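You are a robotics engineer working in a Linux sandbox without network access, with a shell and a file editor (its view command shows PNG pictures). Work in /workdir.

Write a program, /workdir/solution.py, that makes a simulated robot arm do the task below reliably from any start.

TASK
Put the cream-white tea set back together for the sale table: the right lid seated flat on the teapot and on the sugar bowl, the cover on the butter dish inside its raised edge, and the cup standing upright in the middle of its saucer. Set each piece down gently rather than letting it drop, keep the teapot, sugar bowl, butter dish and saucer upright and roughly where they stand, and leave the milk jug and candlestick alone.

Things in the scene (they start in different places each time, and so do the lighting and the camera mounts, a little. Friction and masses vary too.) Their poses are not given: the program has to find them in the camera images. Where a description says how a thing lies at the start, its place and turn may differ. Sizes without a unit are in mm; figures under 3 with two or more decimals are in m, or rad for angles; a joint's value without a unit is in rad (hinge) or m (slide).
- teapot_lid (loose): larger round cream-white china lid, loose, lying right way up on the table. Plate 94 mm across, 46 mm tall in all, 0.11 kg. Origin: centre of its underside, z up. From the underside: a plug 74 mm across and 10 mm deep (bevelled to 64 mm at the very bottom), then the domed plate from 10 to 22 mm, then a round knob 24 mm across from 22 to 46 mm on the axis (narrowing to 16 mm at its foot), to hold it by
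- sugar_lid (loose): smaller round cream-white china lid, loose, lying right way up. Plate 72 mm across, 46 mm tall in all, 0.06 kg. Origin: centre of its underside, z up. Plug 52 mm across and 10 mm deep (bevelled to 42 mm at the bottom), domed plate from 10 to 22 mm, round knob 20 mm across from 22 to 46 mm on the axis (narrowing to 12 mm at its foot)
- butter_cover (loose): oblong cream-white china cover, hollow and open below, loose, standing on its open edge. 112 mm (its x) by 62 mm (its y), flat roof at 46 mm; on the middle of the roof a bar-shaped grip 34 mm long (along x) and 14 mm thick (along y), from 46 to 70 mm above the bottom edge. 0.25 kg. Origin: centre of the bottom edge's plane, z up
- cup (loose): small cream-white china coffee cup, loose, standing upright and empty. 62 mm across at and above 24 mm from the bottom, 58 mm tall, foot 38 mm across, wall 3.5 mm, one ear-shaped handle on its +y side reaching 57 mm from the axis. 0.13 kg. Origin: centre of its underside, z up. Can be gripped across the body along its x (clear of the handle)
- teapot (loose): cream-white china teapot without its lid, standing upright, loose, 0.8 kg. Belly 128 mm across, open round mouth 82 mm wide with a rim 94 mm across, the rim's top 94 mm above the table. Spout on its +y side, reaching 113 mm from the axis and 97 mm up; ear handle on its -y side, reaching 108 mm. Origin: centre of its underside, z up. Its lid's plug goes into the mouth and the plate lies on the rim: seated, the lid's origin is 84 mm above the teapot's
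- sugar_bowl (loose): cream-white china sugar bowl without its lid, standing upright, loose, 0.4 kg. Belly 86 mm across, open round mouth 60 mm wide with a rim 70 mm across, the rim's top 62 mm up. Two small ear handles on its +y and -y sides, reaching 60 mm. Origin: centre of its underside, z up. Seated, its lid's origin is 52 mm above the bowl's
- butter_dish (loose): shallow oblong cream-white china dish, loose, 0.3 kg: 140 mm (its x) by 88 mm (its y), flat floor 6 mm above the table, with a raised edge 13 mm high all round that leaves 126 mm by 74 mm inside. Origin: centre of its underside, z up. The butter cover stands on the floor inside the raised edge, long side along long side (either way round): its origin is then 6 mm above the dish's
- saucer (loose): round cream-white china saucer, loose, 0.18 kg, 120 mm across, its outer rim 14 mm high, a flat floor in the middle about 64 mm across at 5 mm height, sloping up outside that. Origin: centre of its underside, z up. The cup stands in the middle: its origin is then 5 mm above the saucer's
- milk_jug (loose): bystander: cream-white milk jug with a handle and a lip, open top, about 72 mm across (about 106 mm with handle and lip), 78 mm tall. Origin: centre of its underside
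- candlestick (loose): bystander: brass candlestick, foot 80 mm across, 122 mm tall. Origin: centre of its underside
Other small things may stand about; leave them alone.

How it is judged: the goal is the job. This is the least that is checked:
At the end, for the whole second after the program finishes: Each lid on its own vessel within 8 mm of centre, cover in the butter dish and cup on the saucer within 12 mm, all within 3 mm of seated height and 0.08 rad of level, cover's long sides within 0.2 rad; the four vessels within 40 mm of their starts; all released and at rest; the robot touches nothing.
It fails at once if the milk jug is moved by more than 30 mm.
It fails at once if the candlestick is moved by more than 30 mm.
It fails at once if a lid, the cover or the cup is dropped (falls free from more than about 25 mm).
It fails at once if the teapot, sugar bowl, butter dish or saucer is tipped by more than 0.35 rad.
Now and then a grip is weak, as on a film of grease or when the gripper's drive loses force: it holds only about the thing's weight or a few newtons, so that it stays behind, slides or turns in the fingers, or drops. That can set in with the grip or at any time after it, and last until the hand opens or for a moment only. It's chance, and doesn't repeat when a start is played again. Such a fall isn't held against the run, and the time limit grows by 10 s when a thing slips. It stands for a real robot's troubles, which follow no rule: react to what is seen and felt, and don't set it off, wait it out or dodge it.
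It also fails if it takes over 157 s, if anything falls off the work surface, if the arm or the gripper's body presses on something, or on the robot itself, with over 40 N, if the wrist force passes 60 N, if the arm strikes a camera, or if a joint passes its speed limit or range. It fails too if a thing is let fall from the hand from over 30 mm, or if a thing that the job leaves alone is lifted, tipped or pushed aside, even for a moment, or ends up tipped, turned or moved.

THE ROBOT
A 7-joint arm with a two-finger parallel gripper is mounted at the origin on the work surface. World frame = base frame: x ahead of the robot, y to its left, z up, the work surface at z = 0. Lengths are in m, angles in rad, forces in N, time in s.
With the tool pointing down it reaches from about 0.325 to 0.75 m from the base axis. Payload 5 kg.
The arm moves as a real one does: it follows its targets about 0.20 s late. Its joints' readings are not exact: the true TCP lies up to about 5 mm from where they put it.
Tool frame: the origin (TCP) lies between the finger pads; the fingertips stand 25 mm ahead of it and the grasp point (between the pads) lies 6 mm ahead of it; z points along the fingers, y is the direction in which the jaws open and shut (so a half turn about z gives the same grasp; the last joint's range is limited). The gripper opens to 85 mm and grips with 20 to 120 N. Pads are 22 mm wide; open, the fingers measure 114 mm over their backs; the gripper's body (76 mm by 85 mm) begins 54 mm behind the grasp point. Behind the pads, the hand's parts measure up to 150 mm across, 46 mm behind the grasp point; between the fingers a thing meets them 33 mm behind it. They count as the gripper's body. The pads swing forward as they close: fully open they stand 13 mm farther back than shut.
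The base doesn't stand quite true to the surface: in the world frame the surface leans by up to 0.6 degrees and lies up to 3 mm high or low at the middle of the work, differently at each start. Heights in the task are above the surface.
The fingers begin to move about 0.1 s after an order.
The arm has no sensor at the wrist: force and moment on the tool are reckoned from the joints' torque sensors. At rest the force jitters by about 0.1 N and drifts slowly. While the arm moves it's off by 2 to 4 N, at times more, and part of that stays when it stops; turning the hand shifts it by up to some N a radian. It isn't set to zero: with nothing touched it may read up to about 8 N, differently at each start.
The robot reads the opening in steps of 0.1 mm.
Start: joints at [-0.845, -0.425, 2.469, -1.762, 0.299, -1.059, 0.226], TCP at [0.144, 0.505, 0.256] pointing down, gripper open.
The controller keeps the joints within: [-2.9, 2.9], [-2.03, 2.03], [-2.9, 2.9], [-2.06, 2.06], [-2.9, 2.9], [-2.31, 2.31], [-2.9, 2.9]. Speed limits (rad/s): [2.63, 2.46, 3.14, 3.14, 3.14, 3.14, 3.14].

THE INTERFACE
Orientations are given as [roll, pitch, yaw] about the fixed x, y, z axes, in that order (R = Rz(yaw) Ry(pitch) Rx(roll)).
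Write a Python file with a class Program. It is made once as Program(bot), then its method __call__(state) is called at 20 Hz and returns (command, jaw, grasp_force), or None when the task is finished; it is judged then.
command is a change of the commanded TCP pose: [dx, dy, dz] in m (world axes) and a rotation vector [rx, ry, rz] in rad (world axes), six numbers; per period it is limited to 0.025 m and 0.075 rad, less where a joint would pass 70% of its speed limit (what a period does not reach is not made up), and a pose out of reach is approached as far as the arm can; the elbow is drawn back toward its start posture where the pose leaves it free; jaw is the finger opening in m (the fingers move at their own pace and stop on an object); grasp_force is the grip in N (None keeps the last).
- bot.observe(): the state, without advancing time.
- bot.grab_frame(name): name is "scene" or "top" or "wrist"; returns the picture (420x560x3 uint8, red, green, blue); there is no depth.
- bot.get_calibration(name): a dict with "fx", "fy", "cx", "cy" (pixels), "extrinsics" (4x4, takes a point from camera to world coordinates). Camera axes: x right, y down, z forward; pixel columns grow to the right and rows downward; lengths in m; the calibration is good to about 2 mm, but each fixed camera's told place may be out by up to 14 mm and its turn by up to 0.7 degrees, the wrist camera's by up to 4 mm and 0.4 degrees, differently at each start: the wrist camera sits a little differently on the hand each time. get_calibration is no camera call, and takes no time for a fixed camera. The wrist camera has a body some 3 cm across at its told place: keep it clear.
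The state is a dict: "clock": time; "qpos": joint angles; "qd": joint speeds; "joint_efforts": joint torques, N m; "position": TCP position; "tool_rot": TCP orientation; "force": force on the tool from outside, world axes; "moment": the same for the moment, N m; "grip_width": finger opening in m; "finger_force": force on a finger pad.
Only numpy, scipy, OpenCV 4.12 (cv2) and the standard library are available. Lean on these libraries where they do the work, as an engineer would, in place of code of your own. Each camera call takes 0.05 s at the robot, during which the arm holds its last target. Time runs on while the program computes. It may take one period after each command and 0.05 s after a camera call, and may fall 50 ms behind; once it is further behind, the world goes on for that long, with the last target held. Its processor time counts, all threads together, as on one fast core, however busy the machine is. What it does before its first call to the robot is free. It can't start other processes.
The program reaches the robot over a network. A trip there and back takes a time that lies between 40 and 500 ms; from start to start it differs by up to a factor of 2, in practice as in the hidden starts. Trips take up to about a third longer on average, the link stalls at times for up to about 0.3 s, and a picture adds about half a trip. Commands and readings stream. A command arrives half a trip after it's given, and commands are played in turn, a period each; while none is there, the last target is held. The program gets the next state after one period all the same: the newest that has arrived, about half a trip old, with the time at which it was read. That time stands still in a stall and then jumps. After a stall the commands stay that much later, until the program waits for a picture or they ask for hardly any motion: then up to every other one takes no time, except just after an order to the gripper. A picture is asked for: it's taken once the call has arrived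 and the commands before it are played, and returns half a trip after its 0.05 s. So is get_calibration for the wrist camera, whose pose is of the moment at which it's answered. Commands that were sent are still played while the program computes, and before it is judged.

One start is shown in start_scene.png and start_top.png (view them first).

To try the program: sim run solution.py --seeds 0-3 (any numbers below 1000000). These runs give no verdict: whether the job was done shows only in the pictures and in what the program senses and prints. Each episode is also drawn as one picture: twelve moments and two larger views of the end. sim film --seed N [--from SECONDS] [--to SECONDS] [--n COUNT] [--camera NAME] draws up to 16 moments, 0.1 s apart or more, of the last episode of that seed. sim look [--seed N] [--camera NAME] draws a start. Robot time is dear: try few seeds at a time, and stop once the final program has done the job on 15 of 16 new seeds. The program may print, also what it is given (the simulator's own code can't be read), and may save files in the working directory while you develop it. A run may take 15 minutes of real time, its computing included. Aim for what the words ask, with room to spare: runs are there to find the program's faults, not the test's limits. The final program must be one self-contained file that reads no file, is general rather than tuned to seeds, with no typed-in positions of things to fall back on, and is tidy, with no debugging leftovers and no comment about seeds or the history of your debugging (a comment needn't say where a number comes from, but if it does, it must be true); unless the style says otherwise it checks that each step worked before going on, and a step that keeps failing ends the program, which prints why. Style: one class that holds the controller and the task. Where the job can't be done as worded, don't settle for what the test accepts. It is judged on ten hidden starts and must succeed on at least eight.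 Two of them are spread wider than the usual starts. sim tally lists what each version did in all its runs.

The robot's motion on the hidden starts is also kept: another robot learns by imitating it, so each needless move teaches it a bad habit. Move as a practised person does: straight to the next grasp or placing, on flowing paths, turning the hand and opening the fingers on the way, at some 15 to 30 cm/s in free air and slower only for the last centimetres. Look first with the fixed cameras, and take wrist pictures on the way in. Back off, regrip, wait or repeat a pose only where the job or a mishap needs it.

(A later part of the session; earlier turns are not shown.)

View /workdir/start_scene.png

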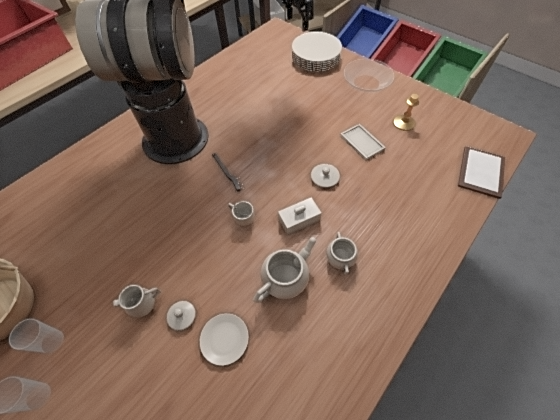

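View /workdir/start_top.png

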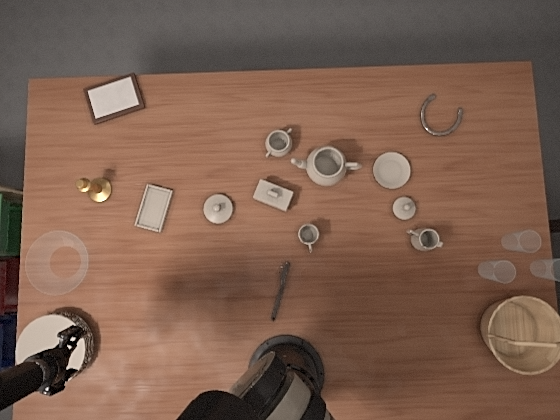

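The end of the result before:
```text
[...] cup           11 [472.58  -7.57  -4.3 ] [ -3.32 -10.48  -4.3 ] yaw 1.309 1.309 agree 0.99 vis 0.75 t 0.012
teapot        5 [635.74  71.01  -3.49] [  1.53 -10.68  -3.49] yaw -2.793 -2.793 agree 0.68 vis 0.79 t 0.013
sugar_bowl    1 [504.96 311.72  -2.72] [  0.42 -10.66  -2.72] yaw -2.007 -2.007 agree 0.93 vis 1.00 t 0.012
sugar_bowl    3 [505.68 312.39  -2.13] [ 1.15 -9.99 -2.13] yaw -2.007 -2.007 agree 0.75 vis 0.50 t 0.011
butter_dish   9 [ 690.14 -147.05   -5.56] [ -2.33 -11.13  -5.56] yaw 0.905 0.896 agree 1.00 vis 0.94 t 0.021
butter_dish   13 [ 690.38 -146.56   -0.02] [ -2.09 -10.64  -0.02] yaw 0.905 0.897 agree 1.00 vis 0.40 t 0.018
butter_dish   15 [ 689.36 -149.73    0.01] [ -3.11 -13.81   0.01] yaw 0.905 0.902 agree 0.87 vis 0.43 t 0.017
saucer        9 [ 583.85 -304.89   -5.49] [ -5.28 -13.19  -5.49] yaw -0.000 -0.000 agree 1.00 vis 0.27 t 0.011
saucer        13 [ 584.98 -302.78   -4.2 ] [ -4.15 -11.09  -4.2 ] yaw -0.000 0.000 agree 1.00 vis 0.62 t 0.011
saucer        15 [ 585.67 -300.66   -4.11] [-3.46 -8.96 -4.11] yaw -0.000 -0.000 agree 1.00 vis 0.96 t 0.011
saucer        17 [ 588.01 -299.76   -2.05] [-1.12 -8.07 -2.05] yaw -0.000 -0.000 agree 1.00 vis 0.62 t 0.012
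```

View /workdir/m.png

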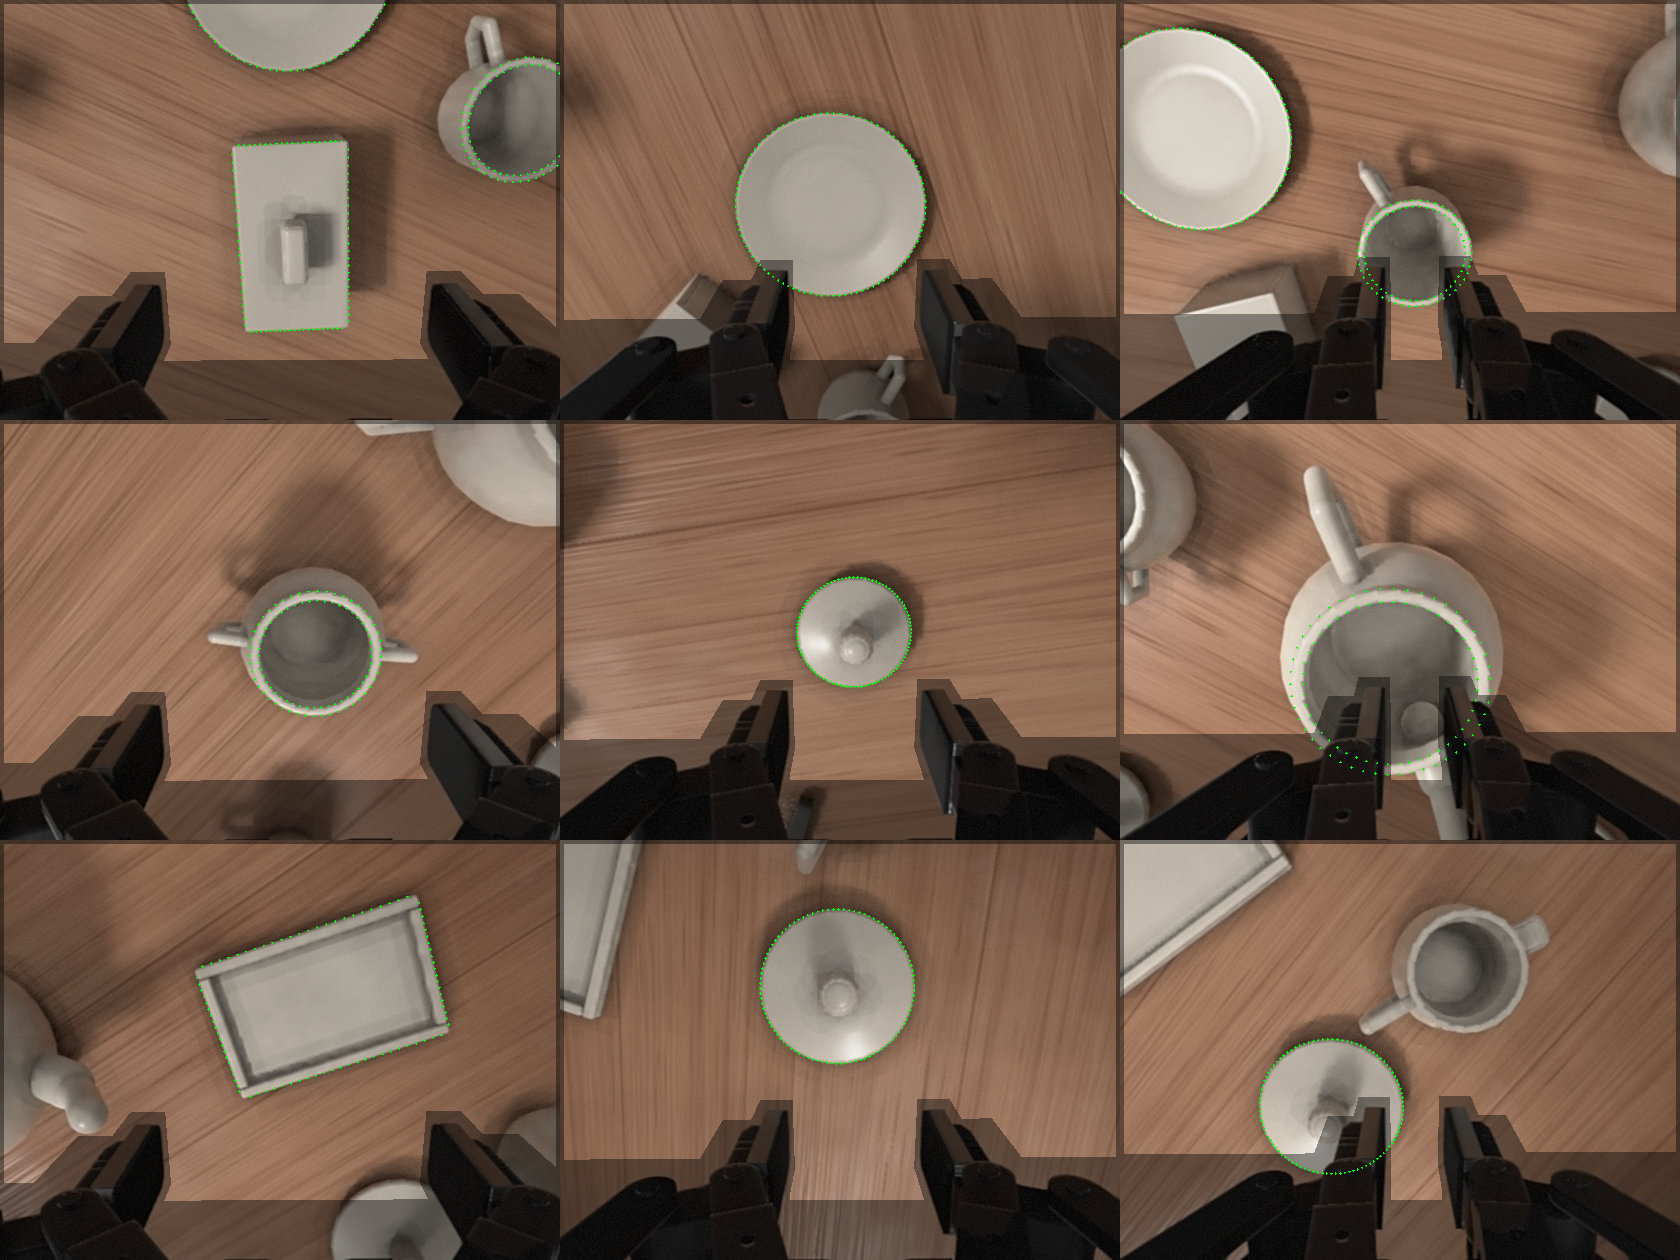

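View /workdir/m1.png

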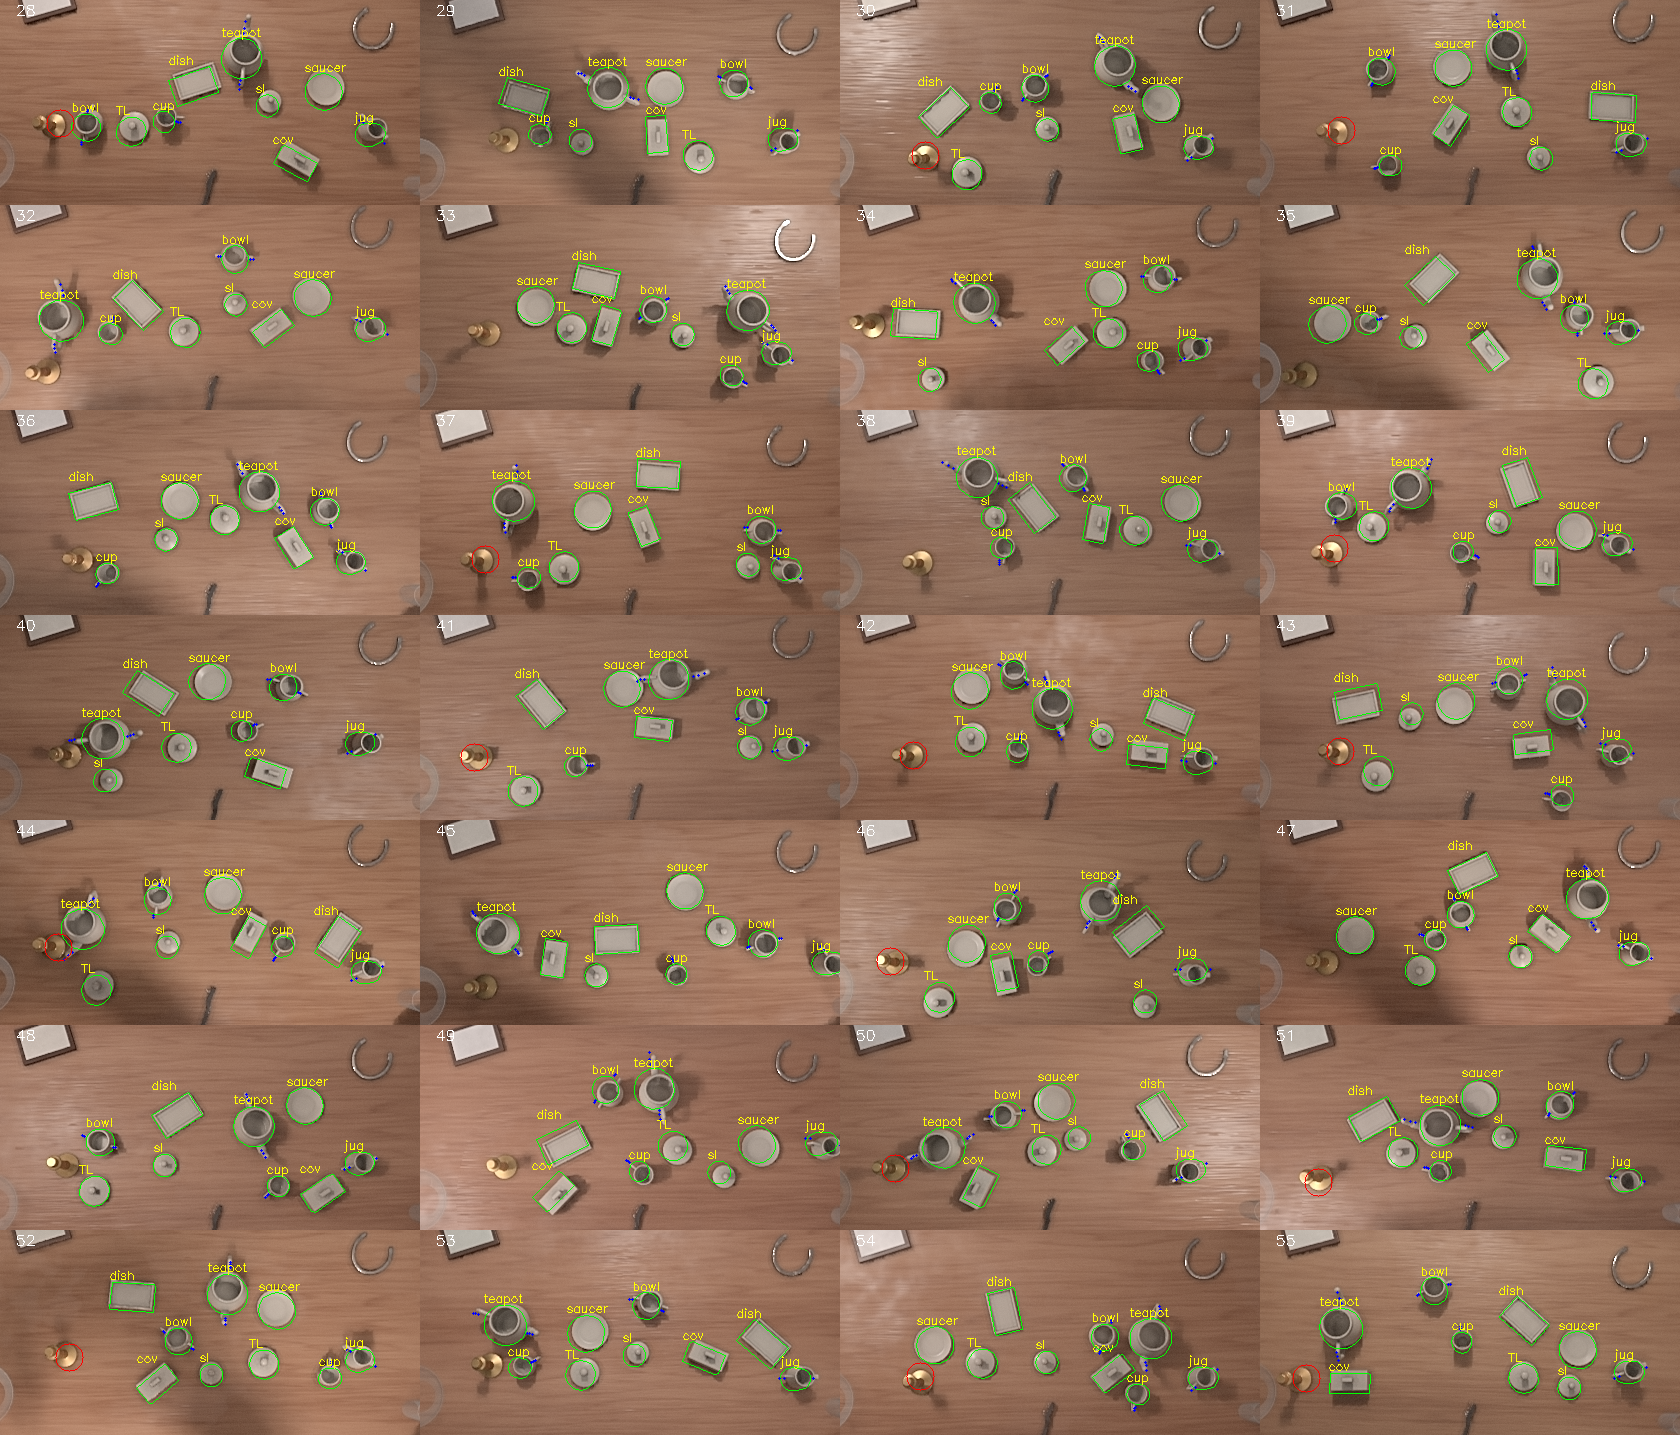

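```bash
cd /workdir; cat > v3.py <<'E'
import cv2,numpy as np
o=[]
for i in range(112,140):
    im=cv2.imread('looks/top_%d.png'%i)[120:300,60:200];f=cv2.GaussianBlur(im.astype(np.float32),(0,0),1);b,g,r=f.transpose(2,0,1)
    a=(g-b)/(g+20);c=(g-b-.7*(r-g))/(g+20)
    J=lambda x,l,h:cv2.applyColorMap(np.clip((x-l)/(h-l)*255,0,255).astype(np.uint8),cv2.COLORMAP_JET)
    o.append(np.hstack([im,J(a,0,.4),J(c,-.1,.2)]))
cv2.imwrite('m.png',np.vstack([np.hstack(o[i*4:i*4+4]) for i in range(7)]))
E
python3 v3.py
cat >> twrist.py <<'E'
print('---')
for f in sorted(glob.glob('data/p1*')):
    d=pickle.load(open(f,'rb'));init(d)
    top,sc=(p.read_view(d[n],d[n+'_cal']) for n in ('top','scene'));F=p.identify(top,sc,list(SHAPES))
    for n in ('teapot','sugar_bowl','cup'):
        T=F[n][1];E=p.edge_points(n)
        for k,pc in enumerate(d['pics']):
            if pc['tag']!='rest':continue
            cam=p.wrist_camera(tool(pc['st']));m=p.hand_mask(pc['st']['grip_width']);im=p.whiteness(pc['im'])
            if p.look_up(m,p.outline_in(cam,T,E)[0]).mean()<0.5:continue
            T1=p.search_outline(im,cam,m,E,[T],0.03);T1=p.fit_outline(im,cam,m,E,T1,(.005,.005,.005,.006,.006,1e-6))[0]
            r=[]
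            for sl in (np.s_[:48],np.s_[48:]):
                T2,a,v=p.fit_outline(im,cam,m,(E[0][sl],E[1][sl]),T1,(.005,.005,.005,.006,.006,1e-6));r+=[T2[:3,3]*1e3,round(a,2)]
            print(n,T1[:3,3]*1e3,*r)
E
OMP_NUM_THREADS=1 python3 twrist.py | sed -n '/---/,$p'
```

View /workdir/m.png

```text
---
teapot [ 666.08 -192.91   -0.79] [ 666.22 -192.85   -0.36] 1.0 [ 664.98 -193.61   -3.31] 0.76
sugar_bowl [666.71 -14.68   0.57] [667.22 -15.04   2.77] 0.96 [665.96 -14.37  -1.38] 0.92
cup [553.19 120.36   0.38] [553.1  120.71   1.06] 1.0 [553.36 119.9   -0.58] 0.97
cup [552.53 122.86   1.16] [552.77 122.97   1.77] 0.91 [552.26 122.72   0.51] 0.94
teapot [635.97  71.07  -3.2 ] [636.45  71.16  -1.95] 0.97 [635.47  70.53  -5.07] 0.84
sugar_bowl [505.03 311.83  -2.46] [505.56 312.27  -0.76] 0.98 [504.78 311.21  -4.03] 0.94
cup [472.39  -5.48  -2.86] [472.54  -5.59  -1.53] 1.0 [472.11  -5.33  -4.05] 1.0
cup [472.67  -7.68  -3.98] [472.85  -8.1   -2.35] 1.0 [472.45  -7.36  -5.45] 1.0
```

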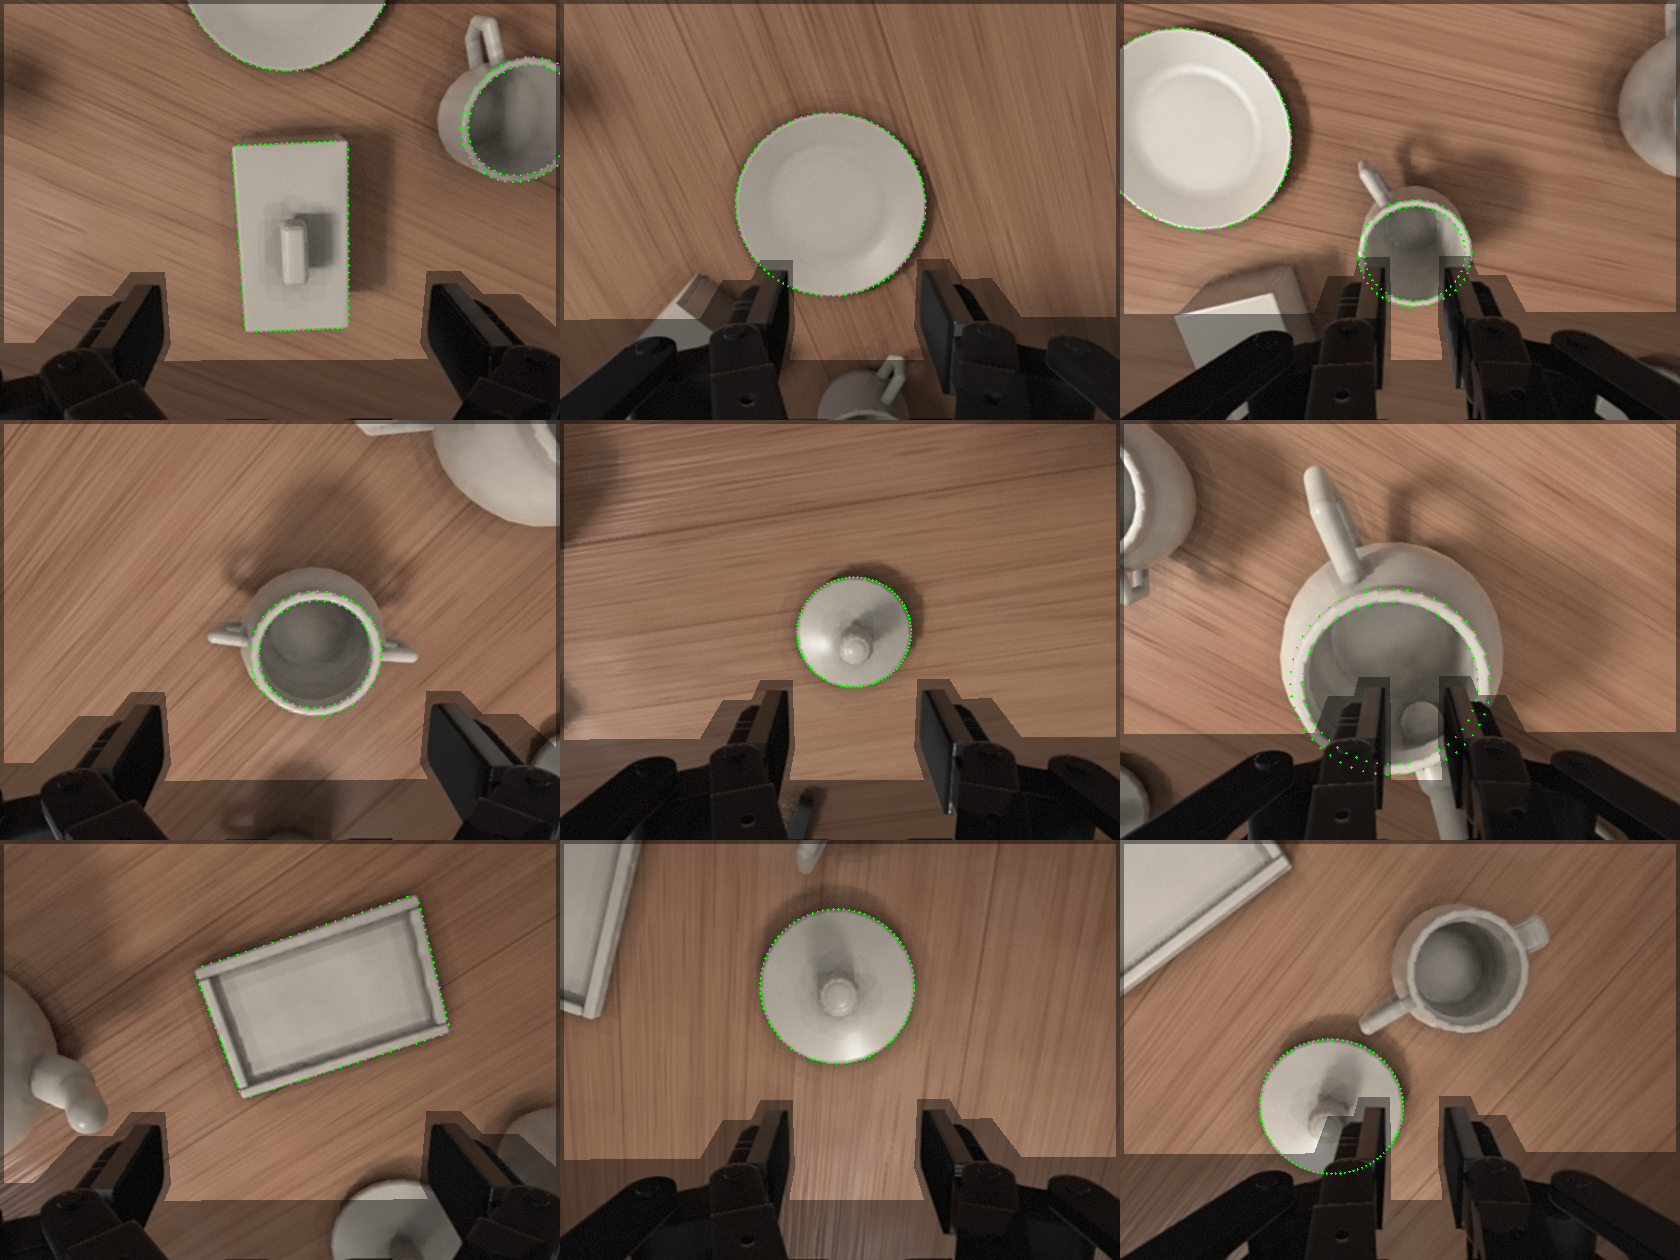

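```bash
cd /workdir; python3 v3.py
```

View /workdir/m.png

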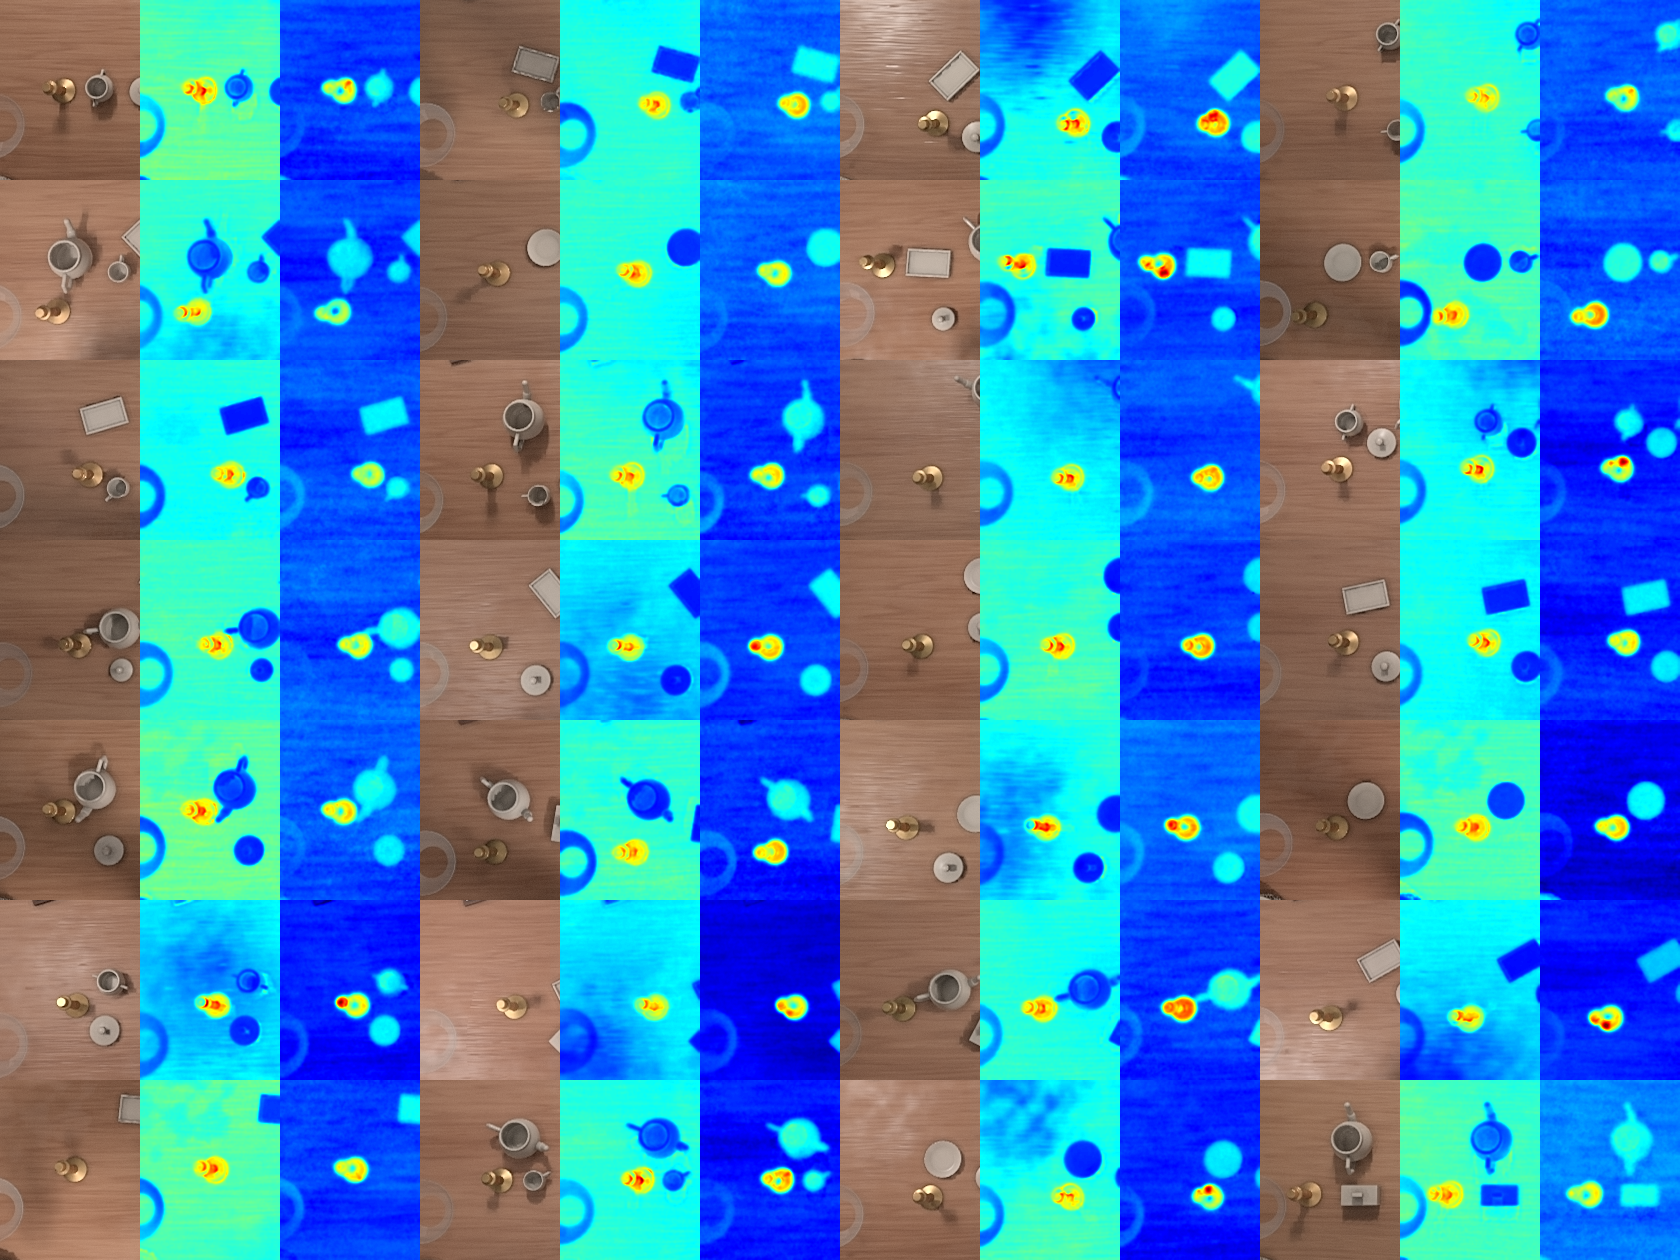

